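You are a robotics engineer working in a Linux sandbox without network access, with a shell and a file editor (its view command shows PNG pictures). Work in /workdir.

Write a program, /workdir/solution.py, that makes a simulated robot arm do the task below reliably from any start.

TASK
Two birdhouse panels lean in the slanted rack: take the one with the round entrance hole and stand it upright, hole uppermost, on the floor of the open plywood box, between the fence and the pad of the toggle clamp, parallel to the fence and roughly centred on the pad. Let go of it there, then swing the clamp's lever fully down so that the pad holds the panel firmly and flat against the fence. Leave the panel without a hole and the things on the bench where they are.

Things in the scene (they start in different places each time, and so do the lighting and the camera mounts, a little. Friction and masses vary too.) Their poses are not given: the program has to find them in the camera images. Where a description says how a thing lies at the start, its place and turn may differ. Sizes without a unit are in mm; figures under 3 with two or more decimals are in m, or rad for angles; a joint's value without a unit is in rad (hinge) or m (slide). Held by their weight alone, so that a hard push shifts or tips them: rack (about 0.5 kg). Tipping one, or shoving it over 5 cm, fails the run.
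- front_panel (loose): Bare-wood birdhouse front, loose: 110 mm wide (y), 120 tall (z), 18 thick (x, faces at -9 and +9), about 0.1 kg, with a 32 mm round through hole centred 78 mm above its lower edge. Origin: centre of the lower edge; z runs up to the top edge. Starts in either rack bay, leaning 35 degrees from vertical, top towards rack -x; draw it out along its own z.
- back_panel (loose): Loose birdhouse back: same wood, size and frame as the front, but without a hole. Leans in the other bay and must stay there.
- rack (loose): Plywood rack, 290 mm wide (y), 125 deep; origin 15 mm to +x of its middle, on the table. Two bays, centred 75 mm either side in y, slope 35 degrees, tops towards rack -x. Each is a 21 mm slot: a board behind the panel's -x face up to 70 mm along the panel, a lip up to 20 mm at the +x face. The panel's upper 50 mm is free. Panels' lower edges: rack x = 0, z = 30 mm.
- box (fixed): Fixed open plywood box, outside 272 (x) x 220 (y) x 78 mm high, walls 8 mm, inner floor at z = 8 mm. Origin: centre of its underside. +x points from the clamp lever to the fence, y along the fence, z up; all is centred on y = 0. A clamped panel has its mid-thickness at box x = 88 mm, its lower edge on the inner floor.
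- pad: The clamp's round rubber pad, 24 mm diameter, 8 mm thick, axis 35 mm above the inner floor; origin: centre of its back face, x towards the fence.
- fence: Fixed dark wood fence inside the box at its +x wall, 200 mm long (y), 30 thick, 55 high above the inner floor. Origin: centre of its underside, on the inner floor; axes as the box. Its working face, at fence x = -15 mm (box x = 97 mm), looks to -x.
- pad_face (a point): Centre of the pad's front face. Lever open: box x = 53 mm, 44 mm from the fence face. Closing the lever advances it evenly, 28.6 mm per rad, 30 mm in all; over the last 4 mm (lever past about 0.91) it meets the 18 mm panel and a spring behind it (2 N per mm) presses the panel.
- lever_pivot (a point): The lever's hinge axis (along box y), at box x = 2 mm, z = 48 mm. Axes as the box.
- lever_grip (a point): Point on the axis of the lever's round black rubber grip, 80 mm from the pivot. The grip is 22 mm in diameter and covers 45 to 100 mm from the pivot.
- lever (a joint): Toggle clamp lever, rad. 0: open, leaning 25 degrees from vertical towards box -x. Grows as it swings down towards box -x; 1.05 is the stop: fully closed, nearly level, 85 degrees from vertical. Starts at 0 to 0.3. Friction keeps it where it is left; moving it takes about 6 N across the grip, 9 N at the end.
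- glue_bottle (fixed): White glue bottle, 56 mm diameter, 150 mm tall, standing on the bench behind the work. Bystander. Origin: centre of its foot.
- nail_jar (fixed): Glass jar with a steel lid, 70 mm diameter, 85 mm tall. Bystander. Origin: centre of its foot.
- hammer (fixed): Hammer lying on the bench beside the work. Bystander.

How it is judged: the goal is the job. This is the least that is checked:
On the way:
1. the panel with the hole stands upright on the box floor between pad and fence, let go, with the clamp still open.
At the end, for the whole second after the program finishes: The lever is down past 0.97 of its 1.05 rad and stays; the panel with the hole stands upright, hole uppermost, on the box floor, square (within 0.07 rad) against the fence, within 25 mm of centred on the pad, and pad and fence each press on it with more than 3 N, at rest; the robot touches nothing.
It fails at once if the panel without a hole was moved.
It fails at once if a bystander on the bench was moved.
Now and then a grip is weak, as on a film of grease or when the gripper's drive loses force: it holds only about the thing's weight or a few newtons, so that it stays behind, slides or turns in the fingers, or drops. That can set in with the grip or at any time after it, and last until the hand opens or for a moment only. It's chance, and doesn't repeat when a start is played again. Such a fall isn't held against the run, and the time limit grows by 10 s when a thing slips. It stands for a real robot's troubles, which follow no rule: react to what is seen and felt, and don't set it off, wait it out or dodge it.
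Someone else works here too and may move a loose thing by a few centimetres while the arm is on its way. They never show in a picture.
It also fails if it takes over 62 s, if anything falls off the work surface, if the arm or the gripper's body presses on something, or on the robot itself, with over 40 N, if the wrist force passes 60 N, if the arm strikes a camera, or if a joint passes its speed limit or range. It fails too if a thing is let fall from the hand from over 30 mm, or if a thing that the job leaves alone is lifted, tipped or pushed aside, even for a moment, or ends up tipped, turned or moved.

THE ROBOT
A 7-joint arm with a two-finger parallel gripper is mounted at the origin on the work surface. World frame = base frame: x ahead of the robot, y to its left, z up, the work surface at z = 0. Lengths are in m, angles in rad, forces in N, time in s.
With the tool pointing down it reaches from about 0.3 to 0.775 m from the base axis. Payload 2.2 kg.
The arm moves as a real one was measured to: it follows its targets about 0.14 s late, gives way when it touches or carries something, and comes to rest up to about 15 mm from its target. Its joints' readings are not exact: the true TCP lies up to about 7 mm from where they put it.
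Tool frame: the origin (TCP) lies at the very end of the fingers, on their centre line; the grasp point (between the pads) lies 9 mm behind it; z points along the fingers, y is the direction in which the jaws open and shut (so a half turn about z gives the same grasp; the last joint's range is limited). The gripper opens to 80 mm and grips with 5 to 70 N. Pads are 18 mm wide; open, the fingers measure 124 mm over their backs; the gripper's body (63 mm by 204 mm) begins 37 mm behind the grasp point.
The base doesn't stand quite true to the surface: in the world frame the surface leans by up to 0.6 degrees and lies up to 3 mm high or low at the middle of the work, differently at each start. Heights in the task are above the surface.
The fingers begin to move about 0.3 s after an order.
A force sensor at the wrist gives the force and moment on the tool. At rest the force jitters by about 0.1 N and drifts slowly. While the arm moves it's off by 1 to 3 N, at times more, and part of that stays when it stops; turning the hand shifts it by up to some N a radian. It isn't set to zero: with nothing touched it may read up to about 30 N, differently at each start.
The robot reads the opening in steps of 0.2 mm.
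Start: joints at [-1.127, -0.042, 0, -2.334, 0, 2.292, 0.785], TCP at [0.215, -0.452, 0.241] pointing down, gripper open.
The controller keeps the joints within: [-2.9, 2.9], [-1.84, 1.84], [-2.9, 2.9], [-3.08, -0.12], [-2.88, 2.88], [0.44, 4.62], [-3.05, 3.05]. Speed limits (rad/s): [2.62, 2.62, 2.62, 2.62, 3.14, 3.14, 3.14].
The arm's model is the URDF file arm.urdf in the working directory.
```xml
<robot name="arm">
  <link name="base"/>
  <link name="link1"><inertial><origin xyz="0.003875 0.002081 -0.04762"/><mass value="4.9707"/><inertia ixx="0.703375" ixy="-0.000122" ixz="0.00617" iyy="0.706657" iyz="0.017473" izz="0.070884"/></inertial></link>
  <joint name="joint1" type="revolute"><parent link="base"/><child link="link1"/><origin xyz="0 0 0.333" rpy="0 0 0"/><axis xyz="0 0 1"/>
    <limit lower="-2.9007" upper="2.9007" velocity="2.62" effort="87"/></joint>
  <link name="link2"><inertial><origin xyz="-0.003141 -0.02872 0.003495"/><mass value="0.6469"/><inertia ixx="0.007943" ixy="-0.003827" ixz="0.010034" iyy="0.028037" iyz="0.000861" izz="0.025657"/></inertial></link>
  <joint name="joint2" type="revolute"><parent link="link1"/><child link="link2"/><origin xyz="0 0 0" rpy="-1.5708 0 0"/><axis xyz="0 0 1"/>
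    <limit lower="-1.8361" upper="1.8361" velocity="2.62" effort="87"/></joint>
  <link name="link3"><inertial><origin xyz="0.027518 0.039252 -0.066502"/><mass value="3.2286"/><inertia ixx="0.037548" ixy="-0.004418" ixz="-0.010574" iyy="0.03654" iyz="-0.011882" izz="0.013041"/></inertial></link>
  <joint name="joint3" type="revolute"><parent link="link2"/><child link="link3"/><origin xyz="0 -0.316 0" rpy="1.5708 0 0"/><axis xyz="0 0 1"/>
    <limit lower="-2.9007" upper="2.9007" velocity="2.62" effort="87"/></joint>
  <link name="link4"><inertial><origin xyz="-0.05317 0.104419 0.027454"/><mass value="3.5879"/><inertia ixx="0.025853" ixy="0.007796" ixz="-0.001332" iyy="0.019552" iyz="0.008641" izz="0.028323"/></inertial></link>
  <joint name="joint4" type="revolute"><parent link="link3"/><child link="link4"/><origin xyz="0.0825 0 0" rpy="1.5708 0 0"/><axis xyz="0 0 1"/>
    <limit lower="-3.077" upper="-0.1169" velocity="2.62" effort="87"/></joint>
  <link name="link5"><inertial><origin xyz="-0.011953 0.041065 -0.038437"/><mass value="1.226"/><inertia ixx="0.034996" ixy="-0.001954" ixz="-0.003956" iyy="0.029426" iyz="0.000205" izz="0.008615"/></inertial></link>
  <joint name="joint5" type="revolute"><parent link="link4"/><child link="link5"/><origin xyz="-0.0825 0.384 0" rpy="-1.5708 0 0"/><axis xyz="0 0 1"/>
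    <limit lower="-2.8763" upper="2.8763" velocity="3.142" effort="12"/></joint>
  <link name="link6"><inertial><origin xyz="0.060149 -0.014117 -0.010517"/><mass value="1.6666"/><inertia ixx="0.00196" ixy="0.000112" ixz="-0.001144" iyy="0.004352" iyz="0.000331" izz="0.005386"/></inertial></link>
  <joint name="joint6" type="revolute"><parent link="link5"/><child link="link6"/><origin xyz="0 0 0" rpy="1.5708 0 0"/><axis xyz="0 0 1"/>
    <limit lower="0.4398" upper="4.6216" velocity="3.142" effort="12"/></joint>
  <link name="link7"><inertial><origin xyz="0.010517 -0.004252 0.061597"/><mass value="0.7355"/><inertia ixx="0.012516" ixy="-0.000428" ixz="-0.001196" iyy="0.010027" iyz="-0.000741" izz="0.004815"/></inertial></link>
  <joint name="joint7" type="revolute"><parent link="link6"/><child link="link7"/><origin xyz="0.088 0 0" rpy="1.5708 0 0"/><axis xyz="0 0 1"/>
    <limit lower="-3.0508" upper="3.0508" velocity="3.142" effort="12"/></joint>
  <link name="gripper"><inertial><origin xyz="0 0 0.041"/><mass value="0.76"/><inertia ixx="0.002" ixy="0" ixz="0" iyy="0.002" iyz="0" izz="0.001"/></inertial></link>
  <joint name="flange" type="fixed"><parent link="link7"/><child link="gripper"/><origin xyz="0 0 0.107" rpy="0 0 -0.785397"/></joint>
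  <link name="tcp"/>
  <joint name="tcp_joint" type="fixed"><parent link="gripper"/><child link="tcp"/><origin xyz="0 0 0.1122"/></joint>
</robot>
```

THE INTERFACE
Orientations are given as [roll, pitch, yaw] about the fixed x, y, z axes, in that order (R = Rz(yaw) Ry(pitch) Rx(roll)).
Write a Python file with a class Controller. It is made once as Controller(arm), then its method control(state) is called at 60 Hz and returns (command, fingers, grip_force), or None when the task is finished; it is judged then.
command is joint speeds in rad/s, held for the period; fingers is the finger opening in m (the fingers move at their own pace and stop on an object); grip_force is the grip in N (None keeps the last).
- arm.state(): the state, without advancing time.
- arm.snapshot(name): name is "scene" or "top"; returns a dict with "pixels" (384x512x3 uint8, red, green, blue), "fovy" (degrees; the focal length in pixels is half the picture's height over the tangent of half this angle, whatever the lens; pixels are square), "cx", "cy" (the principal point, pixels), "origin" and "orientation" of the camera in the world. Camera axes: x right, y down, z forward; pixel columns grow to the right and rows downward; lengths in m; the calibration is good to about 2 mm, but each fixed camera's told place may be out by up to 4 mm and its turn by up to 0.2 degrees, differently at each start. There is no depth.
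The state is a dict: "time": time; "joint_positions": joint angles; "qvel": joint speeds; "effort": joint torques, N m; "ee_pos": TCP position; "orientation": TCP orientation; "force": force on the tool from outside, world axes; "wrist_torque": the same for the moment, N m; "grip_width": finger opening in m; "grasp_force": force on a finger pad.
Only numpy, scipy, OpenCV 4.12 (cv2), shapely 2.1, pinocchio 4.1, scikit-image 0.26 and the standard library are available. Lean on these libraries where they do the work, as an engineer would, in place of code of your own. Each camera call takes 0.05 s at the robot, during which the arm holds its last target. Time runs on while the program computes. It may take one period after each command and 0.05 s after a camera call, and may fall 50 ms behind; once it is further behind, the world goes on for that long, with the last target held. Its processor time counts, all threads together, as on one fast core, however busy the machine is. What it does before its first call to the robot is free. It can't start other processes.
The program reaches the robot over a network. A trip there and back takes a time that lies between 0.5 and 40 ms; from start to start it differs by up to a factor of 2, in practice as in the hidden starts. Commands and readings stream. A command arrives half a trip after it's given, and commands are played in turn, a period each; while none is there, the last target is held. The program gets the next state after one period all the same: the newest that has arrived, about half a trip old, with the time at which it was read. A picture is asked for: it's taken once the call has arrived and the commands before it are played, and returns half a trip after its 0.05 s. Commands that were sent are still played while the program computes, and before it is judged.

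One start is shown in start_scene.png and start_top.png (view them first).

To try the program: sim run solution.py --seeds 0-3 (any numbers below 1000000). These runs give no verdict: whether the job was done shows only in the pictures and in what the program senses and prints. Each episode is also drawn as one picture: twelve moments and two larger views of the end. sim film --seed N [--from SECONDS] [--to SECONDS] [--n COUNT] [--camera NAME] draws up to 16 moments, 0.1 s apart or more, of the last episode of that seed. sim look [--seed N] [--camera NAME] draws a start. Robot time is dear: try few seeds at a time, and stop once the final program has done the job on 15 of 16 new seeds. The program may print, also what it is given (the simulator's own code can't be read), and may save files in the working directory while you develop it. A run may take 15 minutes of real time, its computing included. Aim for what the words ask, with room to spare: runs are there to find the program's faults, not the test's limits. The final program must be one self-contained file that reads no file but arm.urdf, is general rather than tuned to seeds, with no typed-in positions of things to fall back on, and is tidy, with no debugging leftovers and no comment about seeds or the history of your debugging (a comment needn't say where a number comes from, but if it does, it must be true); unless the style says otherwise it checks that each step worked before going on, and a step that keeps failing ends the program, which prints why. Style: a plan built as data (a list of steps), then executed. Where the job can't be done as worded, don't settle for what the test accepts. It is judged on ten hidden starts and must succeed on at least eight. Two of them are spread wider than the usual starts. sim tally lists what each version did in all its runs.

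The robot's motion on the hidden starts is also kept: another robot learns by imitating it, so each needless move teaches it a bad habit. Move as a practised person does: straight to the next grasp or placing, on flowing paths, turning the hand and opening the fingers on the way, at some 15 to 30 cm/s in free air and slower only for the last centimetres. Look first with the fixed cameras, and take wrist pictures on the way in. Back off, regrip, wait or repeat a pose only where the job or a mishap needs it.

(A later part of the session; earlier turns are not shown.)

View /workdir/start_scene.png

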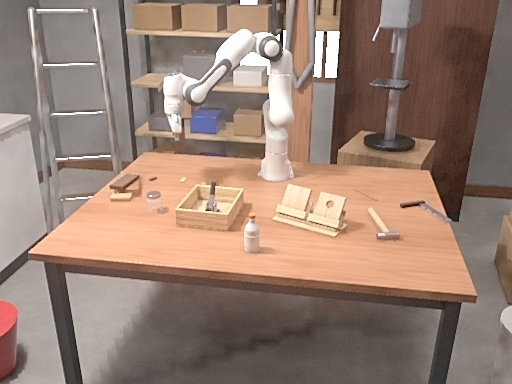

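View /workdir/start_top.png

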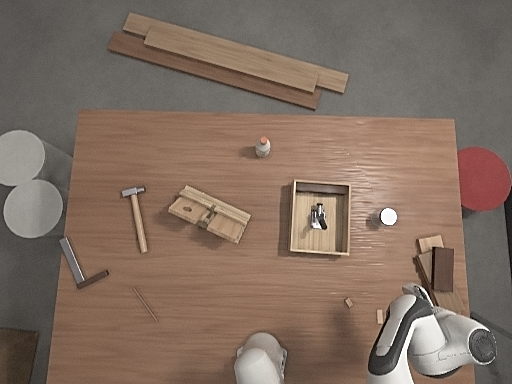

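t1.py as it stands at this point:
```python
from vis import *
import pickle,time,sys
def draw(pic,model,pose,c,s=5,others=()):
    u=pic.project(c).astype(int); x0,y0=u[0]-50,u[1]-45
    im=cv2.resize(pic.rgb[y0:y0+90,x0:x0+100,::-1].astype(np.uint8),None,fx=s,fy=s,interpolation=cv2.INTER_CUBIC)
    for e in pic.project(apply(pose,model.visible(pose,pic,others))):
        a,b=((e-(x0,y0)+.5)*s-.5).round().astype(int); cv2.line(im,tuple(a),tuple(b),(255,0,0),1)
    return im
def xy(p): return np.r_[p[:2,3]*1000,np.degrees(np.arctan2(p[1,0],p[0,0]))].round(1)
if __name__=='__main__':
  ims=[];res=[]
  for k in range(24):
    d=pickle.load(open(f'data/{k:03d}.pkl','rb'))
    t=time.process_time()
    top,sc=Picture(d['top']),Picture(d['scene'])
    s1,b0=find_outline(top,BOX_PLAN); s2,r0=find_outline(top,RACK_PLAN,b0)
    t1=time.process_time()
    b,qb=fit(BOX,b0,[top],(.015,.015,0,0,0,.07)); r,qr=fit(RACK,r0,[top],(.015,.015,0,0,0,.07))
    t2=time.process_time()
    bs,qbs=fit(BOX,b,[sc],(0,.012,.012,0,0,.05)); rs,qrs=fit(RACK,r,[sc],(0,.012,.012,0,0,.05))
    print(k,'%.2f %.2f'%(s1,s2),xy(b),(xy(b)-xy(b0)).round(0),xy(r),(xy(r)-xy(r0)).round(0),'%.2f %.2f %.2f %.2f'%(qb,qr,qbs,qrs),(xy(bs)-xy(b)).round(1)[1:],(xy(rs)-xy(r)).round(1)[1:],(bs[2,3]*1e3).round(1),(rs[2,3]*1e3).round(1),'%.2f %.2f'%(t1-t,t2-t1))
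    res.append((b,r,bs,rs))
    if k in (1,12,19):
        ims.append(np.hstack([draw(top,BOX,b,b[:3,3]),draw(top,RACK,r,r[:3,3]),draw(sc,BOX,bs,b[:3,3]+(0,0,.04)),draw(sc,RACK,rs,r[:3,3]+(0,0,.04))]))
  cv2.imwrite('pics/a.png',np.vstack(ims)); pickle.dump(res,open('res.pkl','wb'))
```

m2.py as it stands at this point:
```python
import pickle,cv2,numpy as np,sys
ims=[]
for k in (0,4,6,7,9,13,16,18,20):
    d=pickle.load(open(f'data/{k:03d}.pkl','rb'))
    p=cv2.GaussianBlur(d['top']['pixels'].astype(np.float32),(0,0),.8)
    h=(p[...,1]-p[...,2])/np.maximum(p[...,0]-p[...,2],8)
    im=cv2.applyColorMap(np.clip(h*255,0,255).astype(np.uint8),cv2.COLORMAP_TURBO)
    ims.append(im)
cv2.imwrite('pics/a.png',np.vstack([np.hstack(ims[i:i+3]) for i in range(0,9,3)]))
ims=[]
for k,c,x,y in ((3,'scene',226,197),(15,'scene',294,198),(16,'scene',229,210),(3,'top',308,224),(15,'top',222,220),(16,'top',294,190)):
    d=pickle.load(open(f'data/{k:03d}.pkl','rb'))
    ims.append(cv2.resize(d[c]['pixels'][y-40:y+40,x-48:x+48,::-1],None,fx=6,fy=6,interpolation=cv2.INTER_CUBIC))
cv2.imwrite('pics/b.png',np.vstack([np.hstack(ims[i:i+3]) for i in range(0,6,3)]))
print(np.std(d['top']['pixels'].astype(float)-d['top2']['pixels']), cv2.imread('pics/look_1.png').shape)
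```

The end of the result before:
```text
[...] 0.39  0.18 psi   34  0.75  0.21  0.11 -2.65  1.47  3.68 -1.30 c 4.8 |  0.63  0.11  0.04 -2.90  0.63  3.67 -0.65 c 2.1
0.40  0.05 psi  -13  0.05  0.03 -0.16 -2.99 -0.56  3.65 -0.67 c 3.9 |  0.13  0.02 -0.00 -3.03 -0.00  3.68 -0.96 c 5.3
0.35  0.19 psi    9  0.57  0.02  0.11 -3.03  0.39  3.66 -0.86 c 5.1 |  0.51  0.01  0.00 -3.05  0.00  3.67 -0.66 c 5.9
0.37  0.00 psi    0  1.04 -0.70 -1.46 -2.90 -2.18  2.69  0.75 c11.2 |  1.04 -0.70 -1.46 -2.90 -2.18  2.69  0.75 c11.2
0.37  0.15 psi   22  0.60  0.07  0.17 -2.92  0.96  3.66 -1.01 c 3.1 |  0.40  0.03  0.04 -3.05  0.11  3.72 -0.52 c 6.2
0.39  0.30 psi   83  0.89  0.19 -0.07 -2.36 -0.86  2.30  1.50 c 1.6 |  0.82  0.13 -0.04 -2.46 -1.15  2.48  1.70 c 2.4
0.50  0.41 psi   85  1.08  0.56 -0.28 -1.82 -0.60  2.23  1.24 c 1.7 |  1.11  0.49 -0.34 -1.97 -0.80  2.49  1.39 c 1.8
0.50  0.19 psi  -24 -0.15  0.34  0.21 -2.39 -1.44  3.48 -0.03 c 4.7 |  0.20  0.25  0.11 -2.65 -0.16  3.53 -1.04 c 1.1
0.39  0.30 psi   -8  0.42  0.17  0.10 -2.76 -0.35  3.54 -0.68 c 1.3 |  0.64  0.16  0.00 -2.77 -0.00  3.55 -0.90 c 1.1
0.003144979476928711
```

```bash
cd /workdir; cat > p1.py <<'E'
"""Take the birdhouse panel with the hole from the rack, stand it at the fence and close the toggle clamp.

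The job is the list PLAN at the end of the file. Each step is a generator that yields once per control
period and raises StepFailed if its check fails; the plan says where to carry on from in that case.
"""
from collections import Counter, deque
from dataclasses import dataclass
from typing import Callable

import cv2
import numpy as np
import pinocchio as pin
from scipy.spatial.transform import Rotation
from shapely import MultiPoint, get_coordinates, line_interpolate_point

cv2.setNumThreads(1)

MM = 1e-3
PERIOD = 1 / 60

# The things, from the task's description.
LEAN = np.radians(35)
PANEL_HEIGHT, PANEL_THICKNESS = 120 * MM, 18 * MM
HOLE_HEIGHT, HOLE_RADIUS = 78 * MM, 16 * MM
FLOOR_Z, FENCE_X = 8 * MM, 97 * MM
PAD_OPEN_X, PAD_TRAVEL = 53 * MM, 28.6 * MM
LEVER_PIVOT = np.array([2, 0, 48]) * MM
LEVER_OPEN, LEVER_STOP, GRIP_RADIUS = np.radians(25), 1.05, 11 * MM


class StepFailed(Exception):
    pass


# ---------------------------------------------------------------- geometry

def frame(xyz=(0, 0, 0), rotvec=(0, 0, 0)):
    return pin.SE3(pin.exp3(np.array(rotvec, float)), np.array(xyz, float)).homogeneous


def apply(pose, points):
    return np.asarray(points) @ pose[:3, :3].T + pose[:3, 3]


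def bay(side):
    """The frame of a panel in the middle of the rack's left (1) or right (-1) bay."""
    return frame((0, side * 75 * MM, 30 * MM), (0, -LEAN, 0))


def lever(angle):
    """The lever's frame in the box: z runs along it, and it closes towards its -x."""
    return frame(LEVER_PIVOT, (0, -LEVER_OPEN - angle, 0))


class Block:
    """A cuboid, given by its extents in mm along the axes of `pose`."""

    def __init__(self, x, y, z, pose=np.eye(4)):
        self.low, self.high = np.array([x, y, z], float).T * MM
        self.pose = pose

    def edges(self):
        """Its edges, cut into pieces of about 25 mm: an array (piece, end, xyz)."""
        pieces = []
        for axis in np.flatnonzero(self.high - self.low > 15 * MM):
            count = round((self.high[axis] - self.low[axis]) / (25 * MM))
            line = np.empty((count + 1, 3))
            line[:, axis] = np.linspace(self.low[axis], self.high[axis], count + 1)
            for first in (self.low, self.high):
                for second in (self.low, self.high):
                    line[:, axis - 1], line[:, axis - 2] = first[axis - 1], second[axis - 2]
                    pieces.append(np.stack([line[:-1], line[1:]], 1))
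        return apply(self.pose, np.concatenate(pieces))

    def hides(self, points, eye):
        inverse = np.linalg.inv(self.pose)
        start = apply(inverse, points)
        ray = apply(inverse, eye) - start + 1e-9
        near, far = (self.low + 0.3 * MM - start) / ray, (self.high - 0.3 * MM - start) / ray
        return np.maximum(np.minimum(near, far).max(-1), 0) < np.maximum(near, far).min(-1)


class Model:
    """The edges of a thing that can show in a picture, and the solids that can hide them."""

    def __init__(self, edges, solids):
        self.edges, self.solids = np.concatenate(edges), solids

    def visible_edges(self, pose, eye, others):
        middles = apply(pose, self.edges.mean(1))
        hidden = np.zeros(len(middles), bool)
        for model, place in [(self, pose), *others]:
            inverse = np.linalg.inv(place)
            for block in model.solids:
                hidden |= block.hides(apply(inverse, middles), apply(inverse, eye))
        return self.edges[~hidden]


def of_blocks(blocks):
    return Model([block.edges() for block in blocks], blocks)


def box_model():
    outside = Block((-136, 136), (-110, 110), (0, 78))
    inside = Block((-128, 128), (-102, 102), (8, 78))
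    fence = Block((97, 127), (-100, 100), (8, 63))
    walls = [Block(x, (-110, 110), (0, 78)) for x in ((-136, -128), (128, 136))]
    walls += [Block((-136, 136), y, (0, 78)) for y in ((-110, -102), (102, 110))]
    floor = Block((-136, 136), (-110, 110), (0, 8))
    return Model([outside.edges(), inside.edges(), fence.edges()], [*walls, floor, fence])


def rack_blocks():
    blocks = [Block((-77.5, 47.5), (-145, 145), (0, 8))]
    for side in (-1, 1):
        blocks += [Block((-18.5, -10.5), (-69, 69), (-8, 70), bay(side)),
                   Block((10.5, 18.5), (-69, 69), (-8, 20), bay(side))]
    return blocks


def panel_block(pose=np.eye(4)):
    return Block((-9, 9), (-55, 55), (0, 120), pose)


def hole_model():
    """The rim of the hole in the panel's +x face."""
    angles = np.linspace(0, 2 * np.pi, 11)
    rim = np.c_[np.full(11, PANEL_THICKNESS / 2), HOLE_RADIUS * np.cos(angles), HOLE_HEIGHT + HOLE_RADIUS * np.sin(angles)]
    return Model([np.stack([rim[:-1], rim[1:]], 1)], [])


BOX = box_model()
RACK = of_blocks(rack_blocks())
FULL_RACK = of_blocks(rack_blocks() + [panel_block(bay(side)) for side in (-1, 1)])
PANEL = of_blocks([panel_block()])
HOLE = hole_model()
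FRONT_PANEL = Model([PANEL.edges, HOLE.edges], PANEL.solids)


# ---------------------------------------------------------------- vision

class Picture:
    def __init__(self, shot, shift=(0, 0)):
        self.origin = np.array(shot["origin"])
        self.axes = Rotation.from_euler("xyz", shot["orientation"]).as_matrix()
        self.focal = len(shot["pixels"]) / 2 / np.tan(np.radians(shot["fovy"]) / 2)
        self.centre = np.array([shot["cx"], shot["cy"]]) + shift
        red, green, blue = cv2.split(cv2.GaussianBlur(shot["pixels"].astype(np.float32), (0, 0), 0.7))
        self.hue = np.clip((green - blue) / np.maximum(red - blue, 8), 0, 1)  # 0 red, 1 yellow
        self.light = np.log(red + green + blue + 30)
        self.layers = cv2.merge([self.light, 2 * self.hue])

    def project(self, points):
        local = (points - self.origin) @ self.axes
        return self.focal * local[..., :2] / local[..., 2:] + self.centre

    def edge_strength(self, edges, offsets):
        """Strength, 0 to 1, of the picture's edge along each model edge moved sideways by `offsets` pixels.

        Also returns the sideways directions and a weight for each edge.
        """
        ends = self.project(edges)
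        along = ends[:, 1] - ends[:, 0]
        length = np.linalg.norm(along, axis=1)
        sideways = along[:, ::-1] * (1, -1) / (length[:, None] + 1e-9)
        spots = ends[:, :1] + along[:, None] * np.linspace(0.125, 0.875, 4)[:, None]
        ahead, behind = (sample(self.layers, spots[:, :, None] + sideways[:, None, None] * (offsets + half)[:, None])
                         for half in (0.5, -0.5))
        slope = np.linalg.norm((ahead - behind).mean(1), axis=-1)
        return slope / (slope + 0.12), sideways, np.minimum(length, 6)


def sample(image, pixels):
    grid = pixels.reshape(len(pixels), -1, 2).astype(np.float32)
    values = cv2.remap(image, grid, None, cv2.INTER_LINEAR, borderMode=cv2.BORDER_REPLICATE)
    return values.reshape(pixels.shape[:-1] + image.shape[2:])


def fit(model, pose, pictures, others=(), **spans):
    """Move `pose` until the model's edges lie on the pictures' edges; returns it and a match from 0 to 1.

    `spans` says how far to search along (x, y, z) and about (rx, ry, rz) the model's own axes.
    `others` are (model, pose) pairs that may hide it.
    """
    free = [("x", "y", "z", "rx", "ry", "rz").index(name) for name in spans]
    span = np.array(list(spans.values()))
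    step = np.minimum([3.5 * MM if axis < 3 else 0.035 for axis in free], span / 2)
    seen = [(picture, model.visible_edges(pose, picture.origin, others)) for picture in pictures]
    seen = [(picture, edges) for picture, edges in seen if len(edges)]
    if not seen:
        return pose, 0.0
    for _ in range(3):
        ticks = [np.linspace(-s, s, 2 * round(s / d) + 1) for s, d in zip(span, step)]
        trials = np.stack(np.meshgrid(*ticks), -1).reshape(-1, len(free)).astype(np.float32)
        score, total = 0, 0
        for picture, edges in seen:
            middles = edges.mean(1)
            moves = [np.eye(3)[axis] if axis < 3 else np.cross(np.eye(3)[axis - 3], middles) for axis in free]
            here = picture.project(apply(pose, middles))
            flow = np.array([picture.project(apply(pose, middles + 1e-4 * move)) - here for move in moves]) / 1e-4
            reach = float(np.ceil((span @ np.linalg.norm(flow, axis=2)).max()))
            strength, sideways, weight = picture.edge_strength(apply(pose, edges), np.arange(-reach, reach + 0.1, 0.25))
            columns = (trials @ (flow * sideways).sum(2).astype(np.float32) + reach) / 0.25
            rows = np.tile(np.arange(len(edges), dtype=np.float32), (len(trials), 1))
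            score += cv2.remap(strength, columns, rows, cv2.INTER_LINEAR) @ weight.astype(np.float32)
            total += weight.sum()
        change = np.zeros(6)
        change[free] = trials[np.argmax(score)]
        pose = pose @ frame(change[:3], change[3:])
        span, step = 1.5 * step, 0.375 * step
    return pose, score.max() / total


def find_plywood(picture, depth, width, yaws, box=None):
    """Rough pose of the rectangle within the arm's reach that is most clearly yellower than the bench."""
    cell, half, margin = 6 * MM, 115, 60 * MM
    ticks = np.arange(-half, half + 1) * cell
    plane = np.stack(np.meshgrid(0.5 + ticks, ticks, [0.06], indexing="ij"), -1)[:, :, 0]
    distance = np.linalg.norm(plane[..., :2], axis=-1)
    in_reach = ((distance > 0.3) & (distance < 0.85) & (plane[..., 0] > 0.25)).astype(np.float32)
    hue = sample(picture.hue, picture.project(plane))
    yellow = np.clip((hue - np.median(hue[in_reach > 0])) / 0.08, 0, 1)
    if box is not None:
        yellow[(np.abs(apply(np.linalg.inv(box), plane)[..., :2]) < (0.15, 0.125)).all(-1)] = 0
    best, pose = -np.inf, None
    for yaw in yaws:
        turn = cv2.getRotationMatrix2D((half, half), -yaw, 1)
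        turned = cv2.warpAffine(yellow, turn, yellow.shape)
        inner, outer = (cv2.blur(turned, (int((width + extra) / cell) | 1, int((depth + extra) / cell) | 1))
                        for extra in (0, margin))
        _, peak, _, spot = cv2.minMaxLoc((inner - 0.85 * outer) * cv2.warpAffine(in_reach, turn, yellow.shape))
        if peak > best:
            column, row = np.rint(cv2.invertAffineTransform(turn) @ (*spot, 1)).astype(int)
            best, pose = peak, frame((*plane[row, column, :2], 0), (0, 0, np.radians(yaw)))
    return pose


def find_box(top):
    """The box's yellow part, up to the dark fence, is nearly square: the edges tell its four turns apart."""
    square = find_plywood(top, 0.225, 0.22, range(-44, 45, 4))
    guesses = [square @ frame(rotvec=(0, 0, turn * np.pi / 2)) @ frame((20 * MM, 0, 0)) for turn in range(4)]
    return max((fit(BOX, guess, [top], x=0.028, y=0.021, rz=0.14) for guess in guesses), key=lambda found: found[1])


def find_rack(top, box):
    guess = find_plywood(top, 0.115, 0.29, range(-88, 89, 4), box) @ frame((20 * MM, 0, 0))
    return fit(FULL_RACK, guess, [top], x=0.021, y=0.021, rz=0.1)


def find_lever_angle(top, box):
    """The angle at which the outline of the black grip is darkest inside and lightest outside."""
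    around = np.linspace(0, 2 * np.pi, 12, endpoint=False)
    grip = [(GRIP_RADIUS * np.cos(a), GRIP_RADIUS * np.sin(a), z) for a in around for z in (45 * MM, 100 * MM)]

    def contrast(angle):
        outline = MultiPoint(top.project(apply(box @ lever(angle), grip))).convex_hull
        rings = [line_interpolate_point(outline.buffer(gap).exterior, np.linspace(0, 1, 40), normalized=True)
                 for gap in (1, -1)]
        outside, inside = sample(top.light, np.array([get_coordinates(ring) for ring in rings])).mean(1)
        return outside - inside

    return max(np.arange(0, LEVER_STOP + 0.01, 0.03), key=contrast)


E
cat > t1.py <<'E'
exec(open('p1.py').read())
import pickle,time,sys
def xy(p): return np.r_[p[:2,3]*1000,np.degrees(np.arctan2(p[1,0],p[0,0]))].round(1)
np.set_printoptions(suppress=True)
for k in range(24):
    d=pickle.load(open(f'data/{k:03d}.pkl','rb'))
    t=time.process_time()
    top,sc=Picture(d['top']),Picture(d['scene'])
    b,qb=find_box(top); r,qr=find_rack(top,b); a=find_lever_angle(top,b)
    t1=time.process_time()
    rs,qs=fit(FULL_RACK,r,[sc],y=.0175,z=.0175)
    sh=sc.project(rs[:3,3])-sc.project(r[:3,3]); sc.centre=sc.centre+sh
    bs,qbs=fit(BOX,b,[sc],y=.014,z=.014)
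    o=[]
    for side in(-1,1):
        p,q=fit(PANEL,r@bay(side),[top,sc],[(RACK,r)],y=.014,x=.004,z=.004)
        h,qh=fit(HOLE,p,[sc],y=.004,z=.004);h,qt=fit(HOLE,p,[top],y=.004,z=.004)
        o.append('%s %.2f h %.2f %.2f'%(((np.linalg.inv(r@bay(side))@p)[:3,3]*1e3).round(0),q,qh,qt))
    print(k,xy(b),xy(r),'%.2f %.2f %.2f lev %.2f'%(qb,qr,qs,a),sh.round(1),((bs-b)[1:3,3]*1e3).round(0),*o,'%.2f %.2f'%(t1-t,time.process_time()-t1))
E
python3 t1.py
```

```text
0 [ 557.8 -123.4  -14. ] [628.8 248.5  -3.5] 0.68 0.53 0.44 lev 0.03 [ 1.  -4.2] [ -5. -12.] [-2.  4. -5.] 0.41 h 0.29 0.48 [-1. -8. -1.] 0.37 h 0.06 0.16 0.12 0.02
1 [425.2 223.4  13. ] [ 611.7 -121.8   20.8] 0.69 0.55 0.50 lev 0.06 [-1.4  1.1] [ 1. -4.] [2. 0. 0.] 0.50 h 0.06 0.15 [0. 3. 1.] 0.44 h 0.41 0.60 0.11 0.02
2 [ 526.5 -121.5  -11.7] [565.8 259.3   5.2] 0.63 0.50 0.59 lev 0.15 [ 0.9 -0.5] [ -2. -10.] [-7.  0. -1.] 0.49 h 0.11 0.09 [-2.  4.  3.] 0.49 h 0.56 0.63 0.27 0.05
3 [458.5 286.7   2. ] [ 476.5 -160.8    4.5] 0.61 0.51 0.53 lev 0.27 [-0.3  0.7] [1. 4.] [-3. -1. -2.] 0.56 h 0.60 0.62 [-4.  0. -3.] 0.61 h 0.12 0.08 0.11 0.02
4 [ 571.2 -156.8  -12.5] [574.  154.    4.5] 0.65 0.51 0.46 lev 0.06 [ 0.3 -1.8] [-3. -8.] [ 3.  4. -0.] 0.41 h 0.08 0.13 [-1.  5. -5.] 0.47 h 0.52 0.47 0.11 0.02
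5 [480.3 281.8  -6.3] [ 568.4 -192.8  -28.3] 0.66 0.54 0.48 lev 0.21 [-0.6  0. ] [-3. -1.] [3. 0. 3.] 0.42 h 0.34 0.37 [2. 4. 4.] 0.37 h 0.09 0.18 0.10 0.02
6 [ 497.4 -120.2   -3.2] [566.1 240.7  17.3] 0.56 0.44 0.44 lev 0.21 [-0.7 -0.4] [ 0. -7.] [-1. -9. -5.] 0.47 h 0.09 0.14 [-3.  6. -4.] 0.47 h 0.52 0.19 0.11 0.02
7 [416.4 318.6  -7.7] [ 602.9 -245.4   -1.2] 0.62 0.53 0.52 lev 0.15 [ 1.  -1.2] [1. 2.] [-4. -4.  0.] 0.53 h 0.61 0.73 [-2. -0. -0.] 0.50 h 0.07 0.11 0.10 0.02
8 [ 506.8 -171.7    8. ] [484.7 158.1 -22.8] 0.61 0.47 0.49 lev 0.09 [0.4 0.7] [-2. -7.] [-0. -1.  1.] 0.38 h 0.41 0.66 [-1. -4. -0.] 0.53 h 0.07 0.09 0.10 0.02
9 [478.9 356.8   8. ] [ 649.5 -295.3  -11.7] 0.69 0.56 0.48 lev 0.18 [ 1.7 -0.2] [-3. -7.] [-3. -4. -5.] 0.39 h 0.06 0.20 [-5. -1. -6.] 0.39 h 0.35 0.43 0.10 0.02
10 [ 517.2 -251.   -10. ] [497.2  98.8 -13.9] 0.63 0.50 0.42 lev 0.24 [ 1.5 -0. ] [ -7. -10.] [-4.  7. -2.] 0.44 h 0.08 0.14 [-4.  5. -4.] 0.46 h 0.49 0.49 0.11 0.02
11 [ 438.1 -159.8  -13.3] [426.  339.5  -0.3] 0.65 0.50 0.48 lev 0.21 [-0.8 -0.3] [-5. -8.] [-3.  0. -5.] 0.43 h 0.06 0.07 [-6. -1. -5.] 0.49 h 0.48 0.36 0.10 0.02
12 [426.2 305.1  -9.3] [ 462.6 -252.1  -10.6] 0.61 0.53 0.58 lev 0.09 [-0.7  0.6] [  0. -10.] [-5. -7. -2.] 0.48 h 0.54 0.70 [-4. -4. -2.] 0.54 h 0.13 0.10 0.11 0.02
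13 [584.9 205.6  -7. ] [ 586.  -165.8  -33.2] 0.60 0.50 0.47 lev 0.12 [0.2 0.4] [-3. -6.] [ 1. -1.  3.] 0.40 h 0.51 0.40 [0. 0. 2.] 0.39 h 0.13 0.10 0.10 0.02
14 [513.5 213.7  10.5] [ 529.9 -148.8   -4.5] 0.64 0.55 0.52 lev 0.12 [-0.5  0.2] [0. 1.] [-4.  1. -3.] 0.61 h 0.68 0.70 [-4.  1. -3.] 0.63 h 0.32 0.10 0.21 0.04
15 [ 504.1 -243.7  -12.8] [491.5 156.4 -21.2] 0.59 0.46 0.53 lev 0.27 [-0.5  0.6] [ 4. -1.] [-1.  2. -4.] 0.57 h 0.24 0.09 [-2.  5. -3.] 0.55 h 0.65 0.65 0.16 0.01
16 [437.9 285.1  -4.5] [ 639.9 -104.6   42.4] 0.63 0.55 0.46 lev 0.27 [2.2 0.1] [-1. -7.] [-6. -6. -4.] 0.49 h 0.43 0.68 [-2.  5.  2.] 0.45 h 0.08 0.16 0.10 0.01
17 [ 560.9 -185.1   -3.7] [465.2 251.5  17.2] 0.60 0.46 0.50 lev 0.00 [-1.8  0.1] [ -3. -12.] [-1. -2. -1.] 0.46 h 0.47 0.59 [-1. 11. -2.] 0.44 h 0.11 0.11 0.10 0.02
18 [498.7 275.9 -12. ] [520.1 -90.9   4. ] 0.62 0.50 0.45 lev 0.00 [1.3 0. ] [-2. -9.] [-6.  0. -6.] 0.47 h 0.08 0.12 [-6. 13. -8.] 0.47 h 0.38 0.36 0.10 0.02
19 [528.2 317.  -12.5] [ 624.3 -152.4   11.2] 0.58 0.52 0.47 lev 0.15 [-0.9 -1.5] [-2. -6.] [2. 5. 1.] 0.39 h 0.05 0.09 [-1. -1.  1.] 0.41 h 0.31 0.54 0.10 0.02
20 [482.5 190.7   0.8] [ 561.9 -156.9   28. ] 0.66 0.53 0.49 lev 0.21 [0. 0.] [ 1. -9.] [-2.  0. -5.] 0.47 h 0.41 0.56 [-2. -6. -4.] 0.47 h 0.09 0.10 0.10 0.02
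21 [ 492.  -153.5  -12. ] [573.3 220.6 -28. ] 0.65 0.45 0.55 lev 0.18 [-1.2 -1.4] [4. 2.] [-2. -2. -2.] 0.49 h 0.50 0.58 [-3. -1. -1.] 0.46 h 0.09 0.09 0.10 0.02
22 [472.5 261.3   4. ] [ 594.7 -249.5   -9.2] 0.64 0.54 0.50 lev 0.24 [ 1.5 -0.8] [-1.  0.] [-0.  3.  0.] 0.46 h 0.05 0.07 [ 1. -2. -0.] 0.45 h 0.57 0.62 0.11 0.01
23 [ 550.1 -148.6  -11.5] [477.3 240.2   6.4] 0.66 0.56 0.54 lev 0.12 [ 1.7 -1. ] [5. 4.] [-1. -1. -1.] 0.47 h 0.12 0.10 [-1.  0. -1.] 0.49 h 0.58 0.67 0.10 0.02
```

```bash
cd /workdir; cat > t5.py <<'E'
exec(open('p1.py').read())
import pickle
def draw(shot,pic,model,pose,c,s=7):
    u=pic.project(c).astype(int); x0,y0=u[0]-45,u[1]-32
    im=cv2.resize(shot['pixels'][y0:y0+64,x0:x0+90,::-1],None,fx=s,fy=s,interpolation=cv2.INTER_CUBIC)
    for e in pic.project(apply(pose,model.visible_edges(pose,pic.origin,()))):
        a,b=((e-(x0,y0)+.5)*s-.5).round().astype(int); cv2.circle(im,tuple(a),1,(255,0,0),-1);cv2.circle(im,tuple((a+b)//2),1,(255,0,0),-1);cv2.circle(im,tuple(b),1,(255,0,0),-1)
    return im
ims=[]
for k in (2,12,18,9):
    d=pickle.load(open(f'data/{k:03d}.pkl','rb'))
    top,sc=Picture(d['top']),Picture(d['scene'])
    b,qb=find_box(top); r,qr=find_rack(top,b)
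    rs,qs=fit(FULL_RACK,r,[sc],y=.0175,z=.0175);bs,qbs=fit(BOX,b,[sc],y=.014,z=.014)
    ims.append(np.hstack([draw(d['top'],top,FULL_RACK,r,r[:3,3]+(-.02,0,.04)),draw(d['scene'],sc,FULL_RACK,rs,r[:3,3]+(0,0,.06)),draw(d['scene'],sc,BOX,bs,b[:3,3]+(0,0,.04))]))
cv2.imwrite('pics/a.png',np.vstack(ims))
E
python3 t5.py
```

View /workdir/pics/a.png

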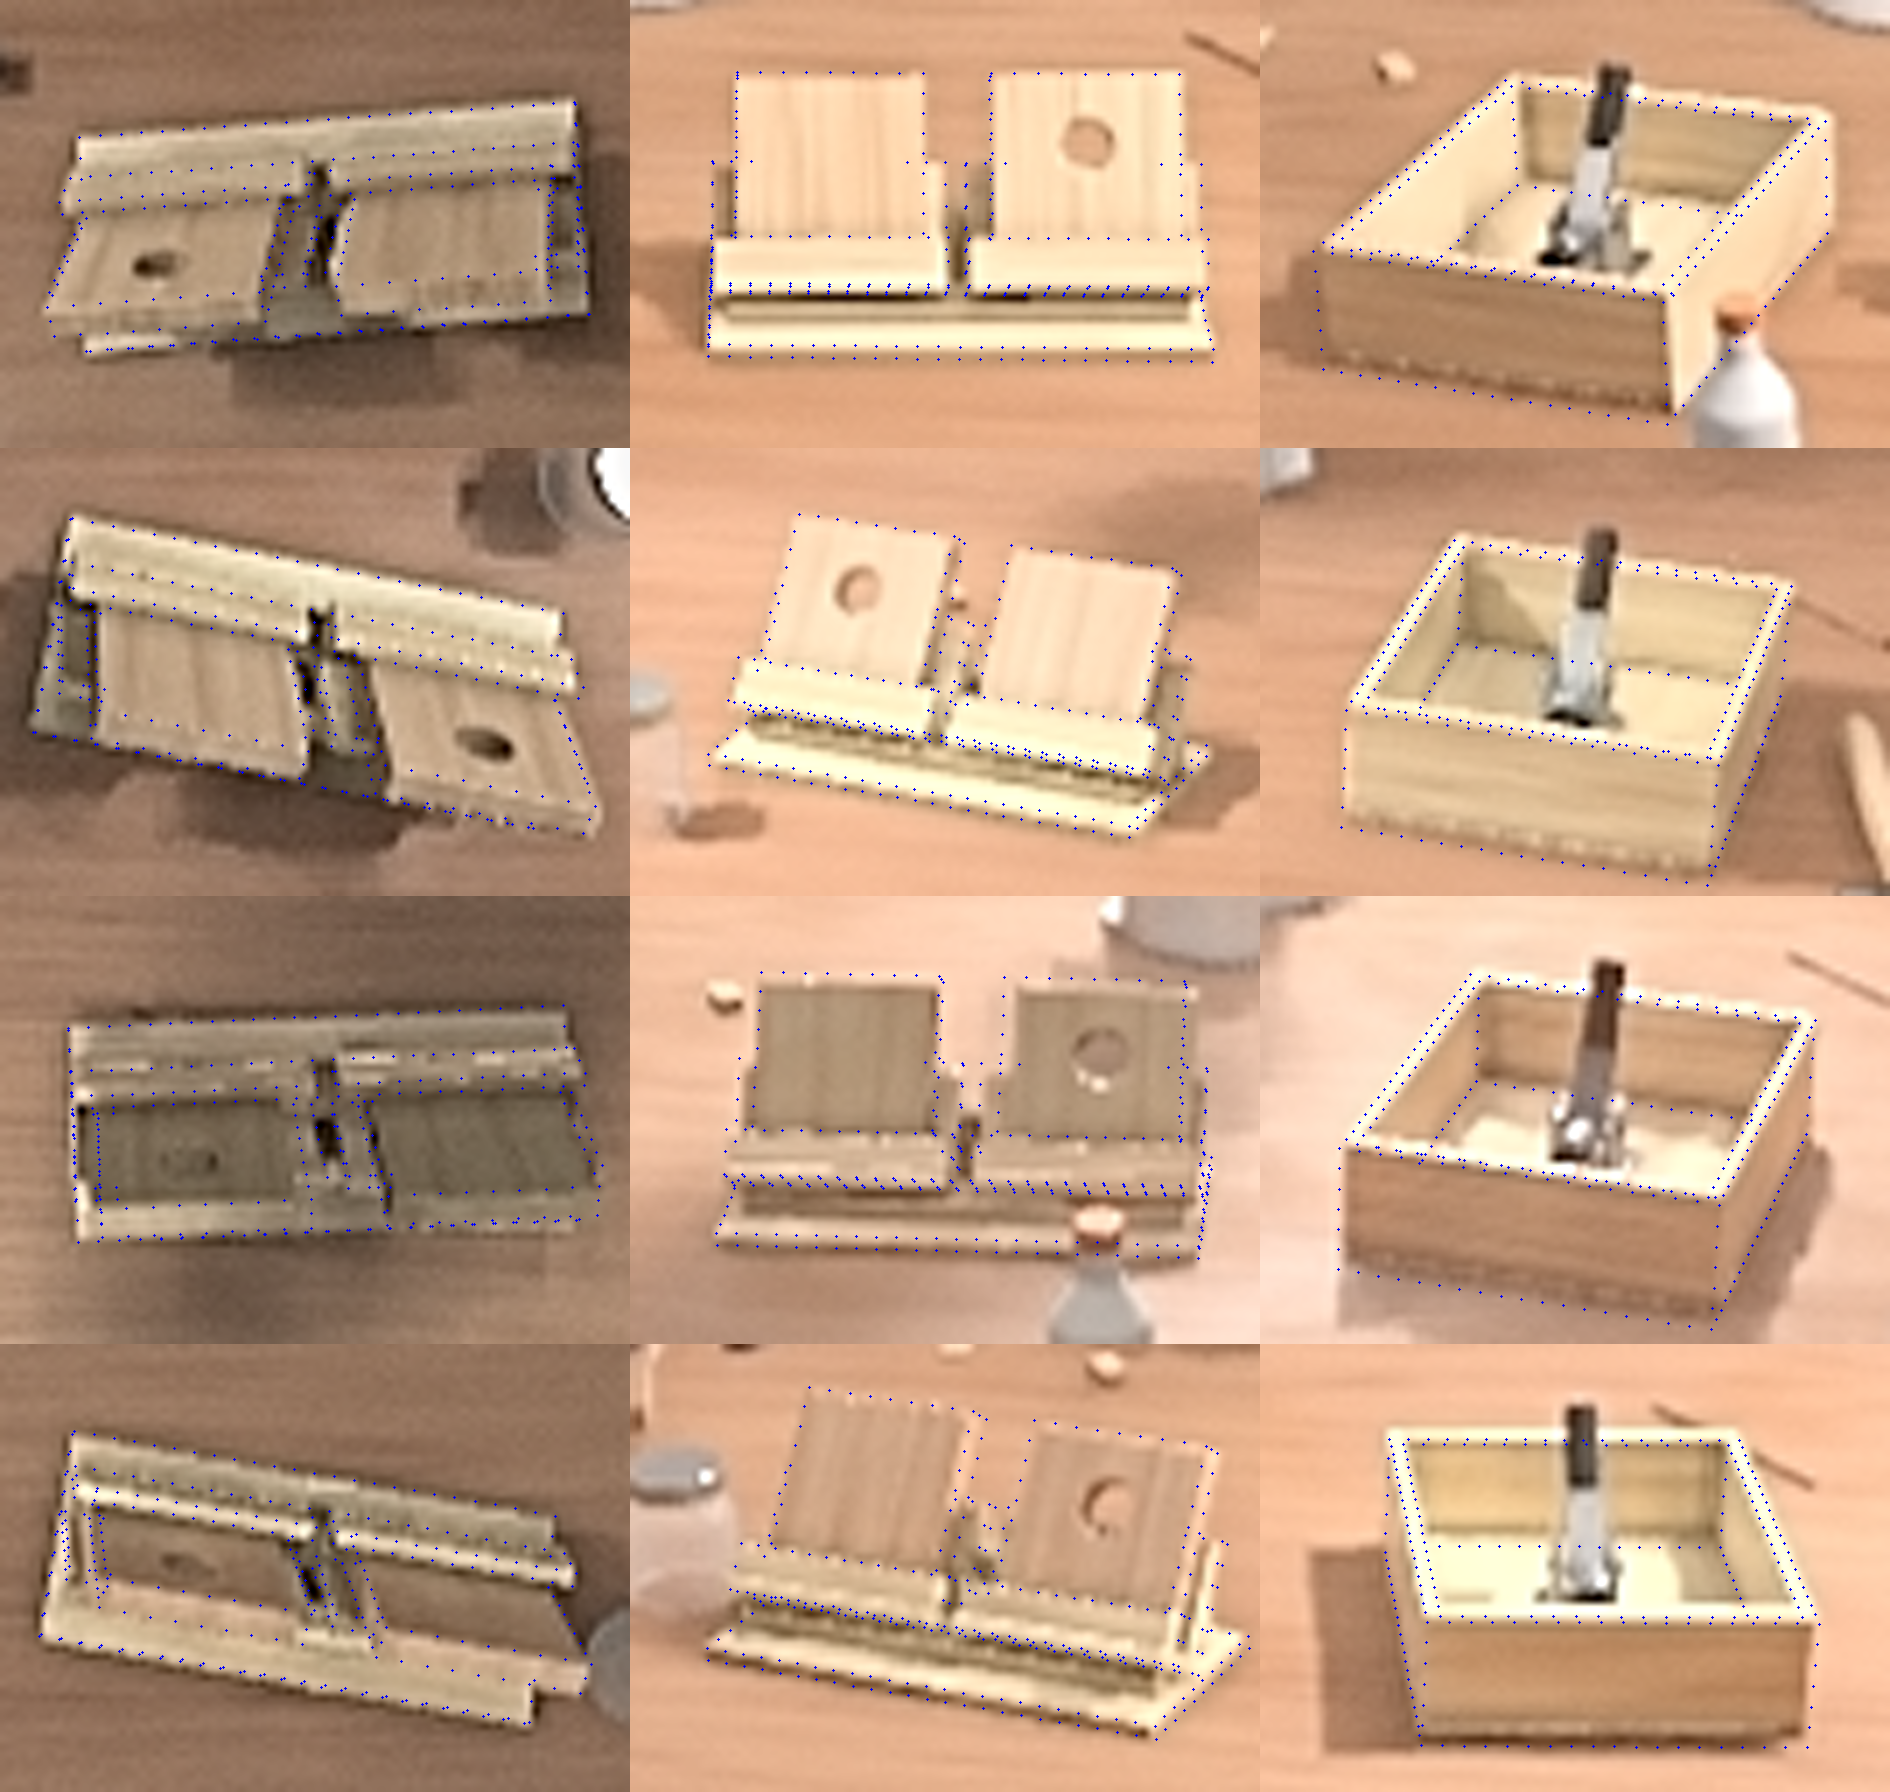

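```bash
cd /workdir; python3 - <<'E'
s=open('p1.py').read()
s=s.replace("""        return slope / (slope + 0.12), sideways, np.minimum(length, 6)
""","""        return slope / (slope + 0.12), sideways

    def edge_weights(self, edges):
        \"\"\"Weight by length in the picture; edges that nearly coincide there share one weight.\"\"\"
        ends = self.project(edges)
        along, middles = ends[:, 1] - ends[:, 0], ends.mean(1)
        length = np.linalg.norm(along, axis=1) + 1e-9
        direction = along / length[:, None]
        apart = middles - middles[:, None]
        lengthwise = np.abs((apart * direction[:, None]).sum(2)) / length[:, None]
        across = (apart * direction[:, None, ::-1] * (1, -1)).sum(2)
        crowd = np.maximum(1 - lengthwise, 0) * np.exp(-(across / 1.5) ** 2) * (direction @ direction.T) ** 2
        return (np.minimum(length, 6) / np.maximum(crowd.sum(1), 1)).astype(np.float32)
""").replace("Also returns the sideways directions and a weight for each edge.","Also returns the sideways directions.")
s=s.replace("seen = [(picture, edges) for picture, edges in seen if len(edges)]","seen = [(picture, edges, picture.edge_weights(apply(pose, edges))) for picture, edges in seen if len(edges)]")
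s=s.replace("for picture, edges in seen:\n","for picture, edges, weight in seen:\n").replace("strength, sideways, weight =","strength, sideways =").replace("@ weight.astype(np.float32)","@ weight")
s=s.replace("""        red, green, blue = cv2.split(cv2.GaussianBlur(shot["pixels"].astype(np.float32), (0, 0), 0.7))""","""        red, green, blue = cv2.split(cv2.GaussianBlur(shot["pixels"].astype(np.float32), (0, 0), 0.55))""")
open('p1.py','w').write(s)
E
cat > t6.py <<'E'
exec(open('p1.py').read())
import pickle
D=[]
for k in range(24):
    d=pickle.load(open(f'data/{k:03d}.pkl','rb'))
    top,sc=Picture(d['top']),Picture(d['scene'])
    b,qb=find_box(top); r,qr=find_rack(top,b); D.append((top,sc,r))
P=dict(base=8,x0=-77.5,x1=47.5,w=69,lip=8,back=8,bot=8,px=-1.5,beamx=15,beamz=20,beamw=135)
def score(base,x0,x1,w,lip,back,bot,px,beamx,beamz,beamw):
    B=[Block((x0,x1),(-145,145),(0,base)),Block((beamx-14,beamx),(-beamw,beamw),(base,beamz))]
    for s in(-1,1): B+=[Block((-10.5-back,-10.5),(-w,w),(-bot,70),bay(s)),Block((10.5,10.5+lip),(-w,w),(-bot,20),bay(s)),panel_block(bay(s)@frame((px*MM,0,0)))]
    M=of_blocks(B);a=b=0
    for top,sc,r in D:
        p,q=fit(M,r,[top],x=.005,y=.005,rz=.02);a+=q
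        b+=fit(M,p,[sc],y=.014,z=.014)[1]
    return round(a/24,4),round(b/24,4)
for it in range(2):
  for n,ds in dict(base=(-2,2,4),w=(-3,-1.5,1.5),lip=(-2,2,4),back=(-2,2,4),bot=(-2,2,4),beamx=(-8,-4,4,8),beamz=(-4,4),beamw=(-5,5),px=(-1.5,1.5),x0=(-3,3),x1=(-3,3)).items():
    r={d:score(**{**P,n:P[n]+d}) for d in sorted((0,)+ds)}
    print(n,P[n],{k:(float(a),float(b)) for k,(a,b) in r.items()})
    if n not in('px','x0','x1'):P[n]+=max(r,key=lambda d:sum(r[d]))
print(P)
E
OMP_NUM_THREADS=1 OPENBLAS_NUM_THREADS=1 python3 t6.py
```

```text
base 8 {-2: (0.5235999822616577, 0.5011000037193298), 0: (0.5234000086784363, 0.499099999666214), 2: (0.5227000117301941, 0.4875999987125397), 4: (0.5218999981880188, 0.47209998965263367)}
w 69 {-3: (0.5253000259399414, 0.5055000185966492), -1.5: (0.5267999768257141, 0.5072000026702881), 0: (0.5235999822616577, 0.5011000037193298), 1.5: (0.5205000042915344, 0.4968000054359436)}
lip 8 {-2: (0.5335999727249146, 0.506600022315979), 0: (0.5267999768257141, 0.5072000026702881), 2: (0.534600019454956, 0.5073000192642212), 4: (0.5364000201225281, 0.5060999989509583)}
back 8 {-2: (0.5364000201225281, 0.5059999823570251), 0: (0.5364000201225281, 0.5060999989509583), 2: (0.5364000201225281, 0.5063999891281128), 4: (0.5358999967575073, 0.5062000155448914)}
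bot 8 {-2: (0.5356000065803528, 0.5045999884605408), 0: (0.5364000201225281, 0.5063999891281128), 2: (0.536300003528595, 0.5054000020027161), 4: (0.5356000065803528, 0.4986000061035156)}
beamx 15 {-8: (0.5370000004768372, 0.4900999963283539), -4: (0.5360999703407288, 0.5037999749183655), 0: (0.5364000201225281, 0.5063999891281128), 4: (0.5371000170707703, 0.4993000030517578), 8: (0.5378000140190125, 0.4864000082015991)}
beamz 20 {-4: (0.5364999771118164, 0.48590001463890076), 0: (0.5364000201225281, 0.5063999891281128), 4: (0.5358999967575073, 0.49939998984336853)}
beamw 135 {-5: (0.5378999710083008, 0.5055999755859375), 0: (0.5364000201225281, 0.5063999891281128), 5: (0.5364000201225281, 0.5058000087738037)}
px -1.5 {-1.5: (0.5329999923706055, 0.5069000124931335), 0: (0.5378999710083008, 0.5055999755859375), 1.5: (0.5397999882698059, 0.5041999816894531)}
x0 -77.5 {-3: (0.5371000170707703, 0.5059999823570251), 0: (0.5378999710083008, 0.5055999755859375), 3: (0.5275999903678894, 0.505299985408783)}
x1 47.5 {-3: (0.5302000045776367, 0.5040000081062317), 0: (0.5378999710083008, 0.5055999755859375), 3: (0.5270000100135803, 0.5042999982833862)}
base 6 {-2: (0.5382000207901001, 0.4973999857902527), 0: (0.5378999710083008, 0.5055999755859375), 2: (0.5376999974250793, 0.5037000179290771), 4: (0.5371999740600586, 0.4927999973297119)}
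w 67.5 {-3: (0.5325000286102295, 0.5002999901771545), -1.5: (0.5375000238418579, 0.5037999749183655), 0: (0.5378999710083008, 0.5055999755859375), 1.5: (0.5333999991416931, 0.49869999289512634)}
lip 12 {-2: (0.5368000268936157, 0.506600022315979), 0: (0.5378999710083008, 0.5055999755859375), 2: (0.5321000218391418, 0.5041999816894531), 4: (0.5220999717712402, 0.503000020980835)}
back 10 {-2: (0.5382000207901001, 0.5054000020027161), 0: (0.5378999710083008, 0.5055999755859375), 2: (0.5378000140190125, 0.5054000020027161), 4: (0.5370000004768372, 0.505299985408783)}
bot 8 {-2: (0.5371999740600586, 0.5040000081062317), 0: (0.5382000207901001, 0.5054000020027161), 2: (0.5382000207901001, 0.5042999982833862), 4: (0.5371999740600586, 0.4973999857902527)}
beamx 15 {-8: (0.5400999784469604, 0.4893999993801117), -4: (0.5371000170707703, 0.503000020980835), 0: (0.5382000207901001, 0.5054000020027161), 4: (0.5383999943733215, 0.49869999289512634), 8: (0.5375999808311462, 0.4851999878883362)}
beamz 20 {-4: (0.5379999876022339, 0.486299991607666), 0: (0.5382000207901001, 0.5054000020027161), 4: (0.5383999943733215, 0.49720001220703125)}
beamw 130 {-5: (0.5382000207901001, 0.5048999786376953), 0: (0.5382000207901001, 0.5054000020027161), 5: (0.5364000201225281, 0.5060999989509583)}
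px -1.5 {-1.5: (0.5329999923706055, 0.5066999793052673), 0: (0.5382000207901001, 0.5054000020027161), 1.5: (0.5394999980926514, 0.5041999816894531)}
x0 -77.5 {-3: (0.5367000102996826, 0.5059000253677368), 0: (0.5382000207901001, 0.5054000020027161), 3: (0.5277000069618225, 0.505299985408783)}
x1 47.5 {-3: (0.5296000242233276, 0.5038999915122986), 0: (0.5382000207901001, 0.5054000020027161), 3: (0.5273000001907349, 0.5044999718666077)}
{'base': 6, 'x0': -77.5, 'x1': 47.5, 'w': 67.5, 'lip': 12, 'back': 8, 'bot': 8, 'px': -1.5, 'beamx': 15, 'beamz': 20, 'beamw': 130}
```

```bash
cd /workdir; python3 - <<'E'
s=open('p1.py').read()
s=s.replace("""    blocks = [Block((-77.5, 47.5), (-145, 145), (0, 8))]""","""    \"\"\"Base plate, cross beam, and each bay's board and lip; sizes not described are read from pictures.\"\"\"
    blocks = [Block((-77.5, 47.5), (-145, 145), (0, 7)), Block((1, 15), (-132, 132), (7, 20))]""").replace("(-69, 69)","(-67.5, 67.5)").replace("(10.5, 18.5)","(10.5, 20.5)")
s=s.replace('''    return frame((0, side * 75 * MM, 30 * MM), (0, -LEAN, 0))''','''    return frame((0, side * 75 * MM, 30 * MM), (0, -LEAN, 0))''')
open('p1.py','w').write(s)
E
python3 t1.py | cut -c1-200
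```

```text
0 [ 558.2 -123.5  -14. ] [628.5 249.9  -3.5] 0.70 0.56 0.46 lev 0.03 [ 0.8 -4.1] [ -2. -10.] [-2.  4. -5.] 0.45 h 0.33 0.54 [  1. -10.   4.] 0.40 h 0.09 0.18 0.19 0.02
1 [424.9 222.6  13. ] [ 613.8 -121.6   20.8] 0.70 0.59 0.52 lev 0.06 [-1.4  0.9] [ 2. -5.] [-1.  1.  1.] 0.54 h 0.08 0.16 [-2.  4.  2.] 0.47 h 0.45 0.65 0.11 0.02
2 [ 526.  -121.8  -11.7] [565.5 259.1   4.8] 0.65 0.49 0.60 lev 0.15 [ 1.1 -0.3] [ 0. -6.] [-8.  0. -0.] 0.49 h 0.13 0.11 [-4.  1.  2.] 0.51 h 0.59 0.65 0.26 0.06
3 [458.4 286.1   2. ] [ 476.1 -160.9    4.8] 0.63 0.54 0.53 lev 0.27 [-0.3  1. ] [2. 4.] [-2. -1. -1.] 0.60 h 0.64 0.65 [-3.  0. -3.] 0.66 h 0.14 0.10 0.12 0.02
4 [ 571.7 -156.9  -12.5] [575.6 154.1   4.3] 0.66 0.51 0.49 lev 0.09 [ 0.3 -2. ] [-6. -8.] [ 1.  6. -0.] 0.43 h 0.09 0.14 [-3.  5. -4.] 0.52 h 0.54 0.50 0.11 0.02
5 [480.3 281.8  -6.3] [ 568.1 -192.2  -28. ] 0.68 0.57 0.47 lev 0.21 [-0.8 -0. ] [-3. -2.] [ 2. -0.  2.] 0.46 h 0.38 0.44 [-1.  1. -3.] 0.41 h 0.09 0.20 0.11 0.02
6 [ 497.4 -120.2   -3.2] [567.5 239.8  18.1] 0.59 0.48 0.45 lev 0.21 [ 0.  -0.3] [-3. -6.] [-3. -9. -4.] 0.51 h 0.11 0.17 [-3.  6. -3.] 0.49 h 0.56 0.24 0.11 0.02
7 [416.4 318.6  -7.7] [ 602.9 -245.2   -1.4] 0.65 0.54 0.52 lev 0.15 [ 1. -1.] [0. 2.] [-4. -4. -0.] 0.57 h 0.65 0.77 [-3. -1.  1.] 0.54 h 0.08 0.11 0.11 0.02
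8 [ 506.8 -171.7    8. ] [484.  157.9 -22.7] 0.63 0.50 0.52 lev 0.09 [0.4 0.8] [-2. -6.] [ 0. -1.  1.] 0.42 h 0.46 0.70 [-0. -2. -0.] 0.56 h 0.09 0.11 0.11 0.02
9 [479.4 356.9   7.7] [ 648.7 -295.1  -11.7] 0.73 0.59 0.49 lev 0.18 [ 1.5 -0. ] [-3. -6.] [-2. -2. -4.] 0.42 h 0.07 0.20 [-4.  0. -6.] 0.42 h 0.39 0.48 0.11 0.02
10 [ 517.2 -251.   -10. ] [495.8  98.6 -14.2] 0.65 0.55 0.45 lev 0.24 [1.5 0.3] [-7. -8.] [-2.  7. -2.] 0.48 h 0.09 0.16 [-3.  2. -3.] 0.51 h 0.52 0.55 0.11 0.02
11 [ 438.1 -159.8  -13.3] [425.  339.7   0.3] 0.67 0.55 0.50 lev 0.21 [-0.8  0.4] [-3. -4.] [-2.  0. -2.] 0.48 h 0.08 0.09 [-4. -1. -3.] 0.55 h 0.51 0.44 0.10 0.02
12 [426.5 305.5  -9.3] [ 463.4 -252.2   -9.8] 0.64 0.51 0.59 lev 0.12 [-0.2  0.9] [-1. -9.] [-5. -5.  1.] 0.52 h 0.58 0.73 [-3. -4. -1.] 0.56 h 0.14 0.13 0.11 0.02
13 [584.9 205.6  -7. ] [ 586.  -164.9  -33.4] 0.63 0.54 0.48 lev 0.12 [0.2 0.1] [-3. -6.] [ 2. -2.  2.] 0.43 h 0.54 0.45 [ 0. -1.  2.] 0.43 h 0.14 0.11 0.11 0.02
14 [513.  213.6  10.5] [ 529.5 -148.4   -4. ] 0.67 0.55 0.52 lev 0.12 [-0.5  0.4] [-1.  2.] [-4.  0. -2.] 0.64 h 0.71 0.74 [-3.  1. -3.] 0.65 h 0.35 0.12 0.21 0.05
15 [ 503.2 -243.5  -12.8] [492.  156.2 -20.3] 0.63 0.48 0.52 lev 0.24 [-0.4  0.9] [ 1. -6.] [-2.  2. -2.] 0.61 h 0.25 0.11 [-0.  5. -2.] 0.59 h 0.68 0.69 0.18 0.02
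16 [437.9 285.1  -4.5] [ 639.2 -105.1   42.1] 0.65 0.60 0.46 lev 0.27 [2.2 0.1] [-1. -6.] [-4. -5. -4.] 0.53 h 0.46 0.73 [-1.  4.  2.] 0.48 h 0.09 0.17 0.11 0.02
17 [ 560.9 -185.5   -4. ] [467.1 253.   17.2] 0.62 0.47 0.52 lev 0.00 [-2.1  0.4] [ -2. -10.] [-2. -4.  1.] 0.48 h 0.51 0.63 [-3. 10.  0.] 0.47 h 0.13 0.13 0.11 0.02
18 [498.7 275.8 -12. ] [520.1 -90.9   3.2] 0.64 0.52 0.48 lev 0.00 [1.3 0.8] [-2. -6.] [-4. -4. -4.] 0.50 h 0.10 0.15 [-5.  5. -5.] 0.50 h 0.45 0.42 0.11 0.02
19 [527.7 316.9 -12.8] [ 624.6 -153.7   12. ] 0.60 0.55 0.48 lev 0.15 [-0.1 -1.5] [-5. -5.] [-1.  4.  0.] 0.39 h 0.07 0.13 [-0. -0.  0.] 0.44 h 0.35 0.58 0.11 0.02
20 [482.  190.7   0.8] [ 563.4 -155.    28.8] 0.67 0.56 0.50 lev 0.21 [ 0.5 -0.1] [-1. -9.] [-3.  1. -3.] 0.52 h 0.45 0.59 [-4. -8. -4.] 0.52 h 0.11 0.12 0.11 0.02
21 [ 491.5 -153.2  -11.7] [571.5 221.9 -27.2] 0.68 0.47 0.54 lev 0.18 [-1.5 -0.9] [7. 3.] [ 0. -2.  0.] 0.50 h 0.53 0.61 [ 0. -1. -2.] 0.48 h 0.11 0.11 0.11 0.02
22 [472.1 260.7   4.3] [ 594.7 -249.4   -8.8] 0.65 0.55 0.51 lev 0.21 [ 1.7 -0.8] [-1.  0.] [-1.  2.  1.] 0.50 h 0.06 0.08 [ 1. -3. -0.] 0.50 h 0.61 0.66 0.11 0.02
23 [ 550.1 -148.6  -11.5] [476.8 240.2   6.4] 0.67 0.56 0.54 lev 0.12 [ 1.7 -0.7] [5. 5.] [ 1. -1.  0.] 0.53 h 0.14 0.11 [-0.  0. -0.] 0.55 h 0.61 0.71 0.11 0.02
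```

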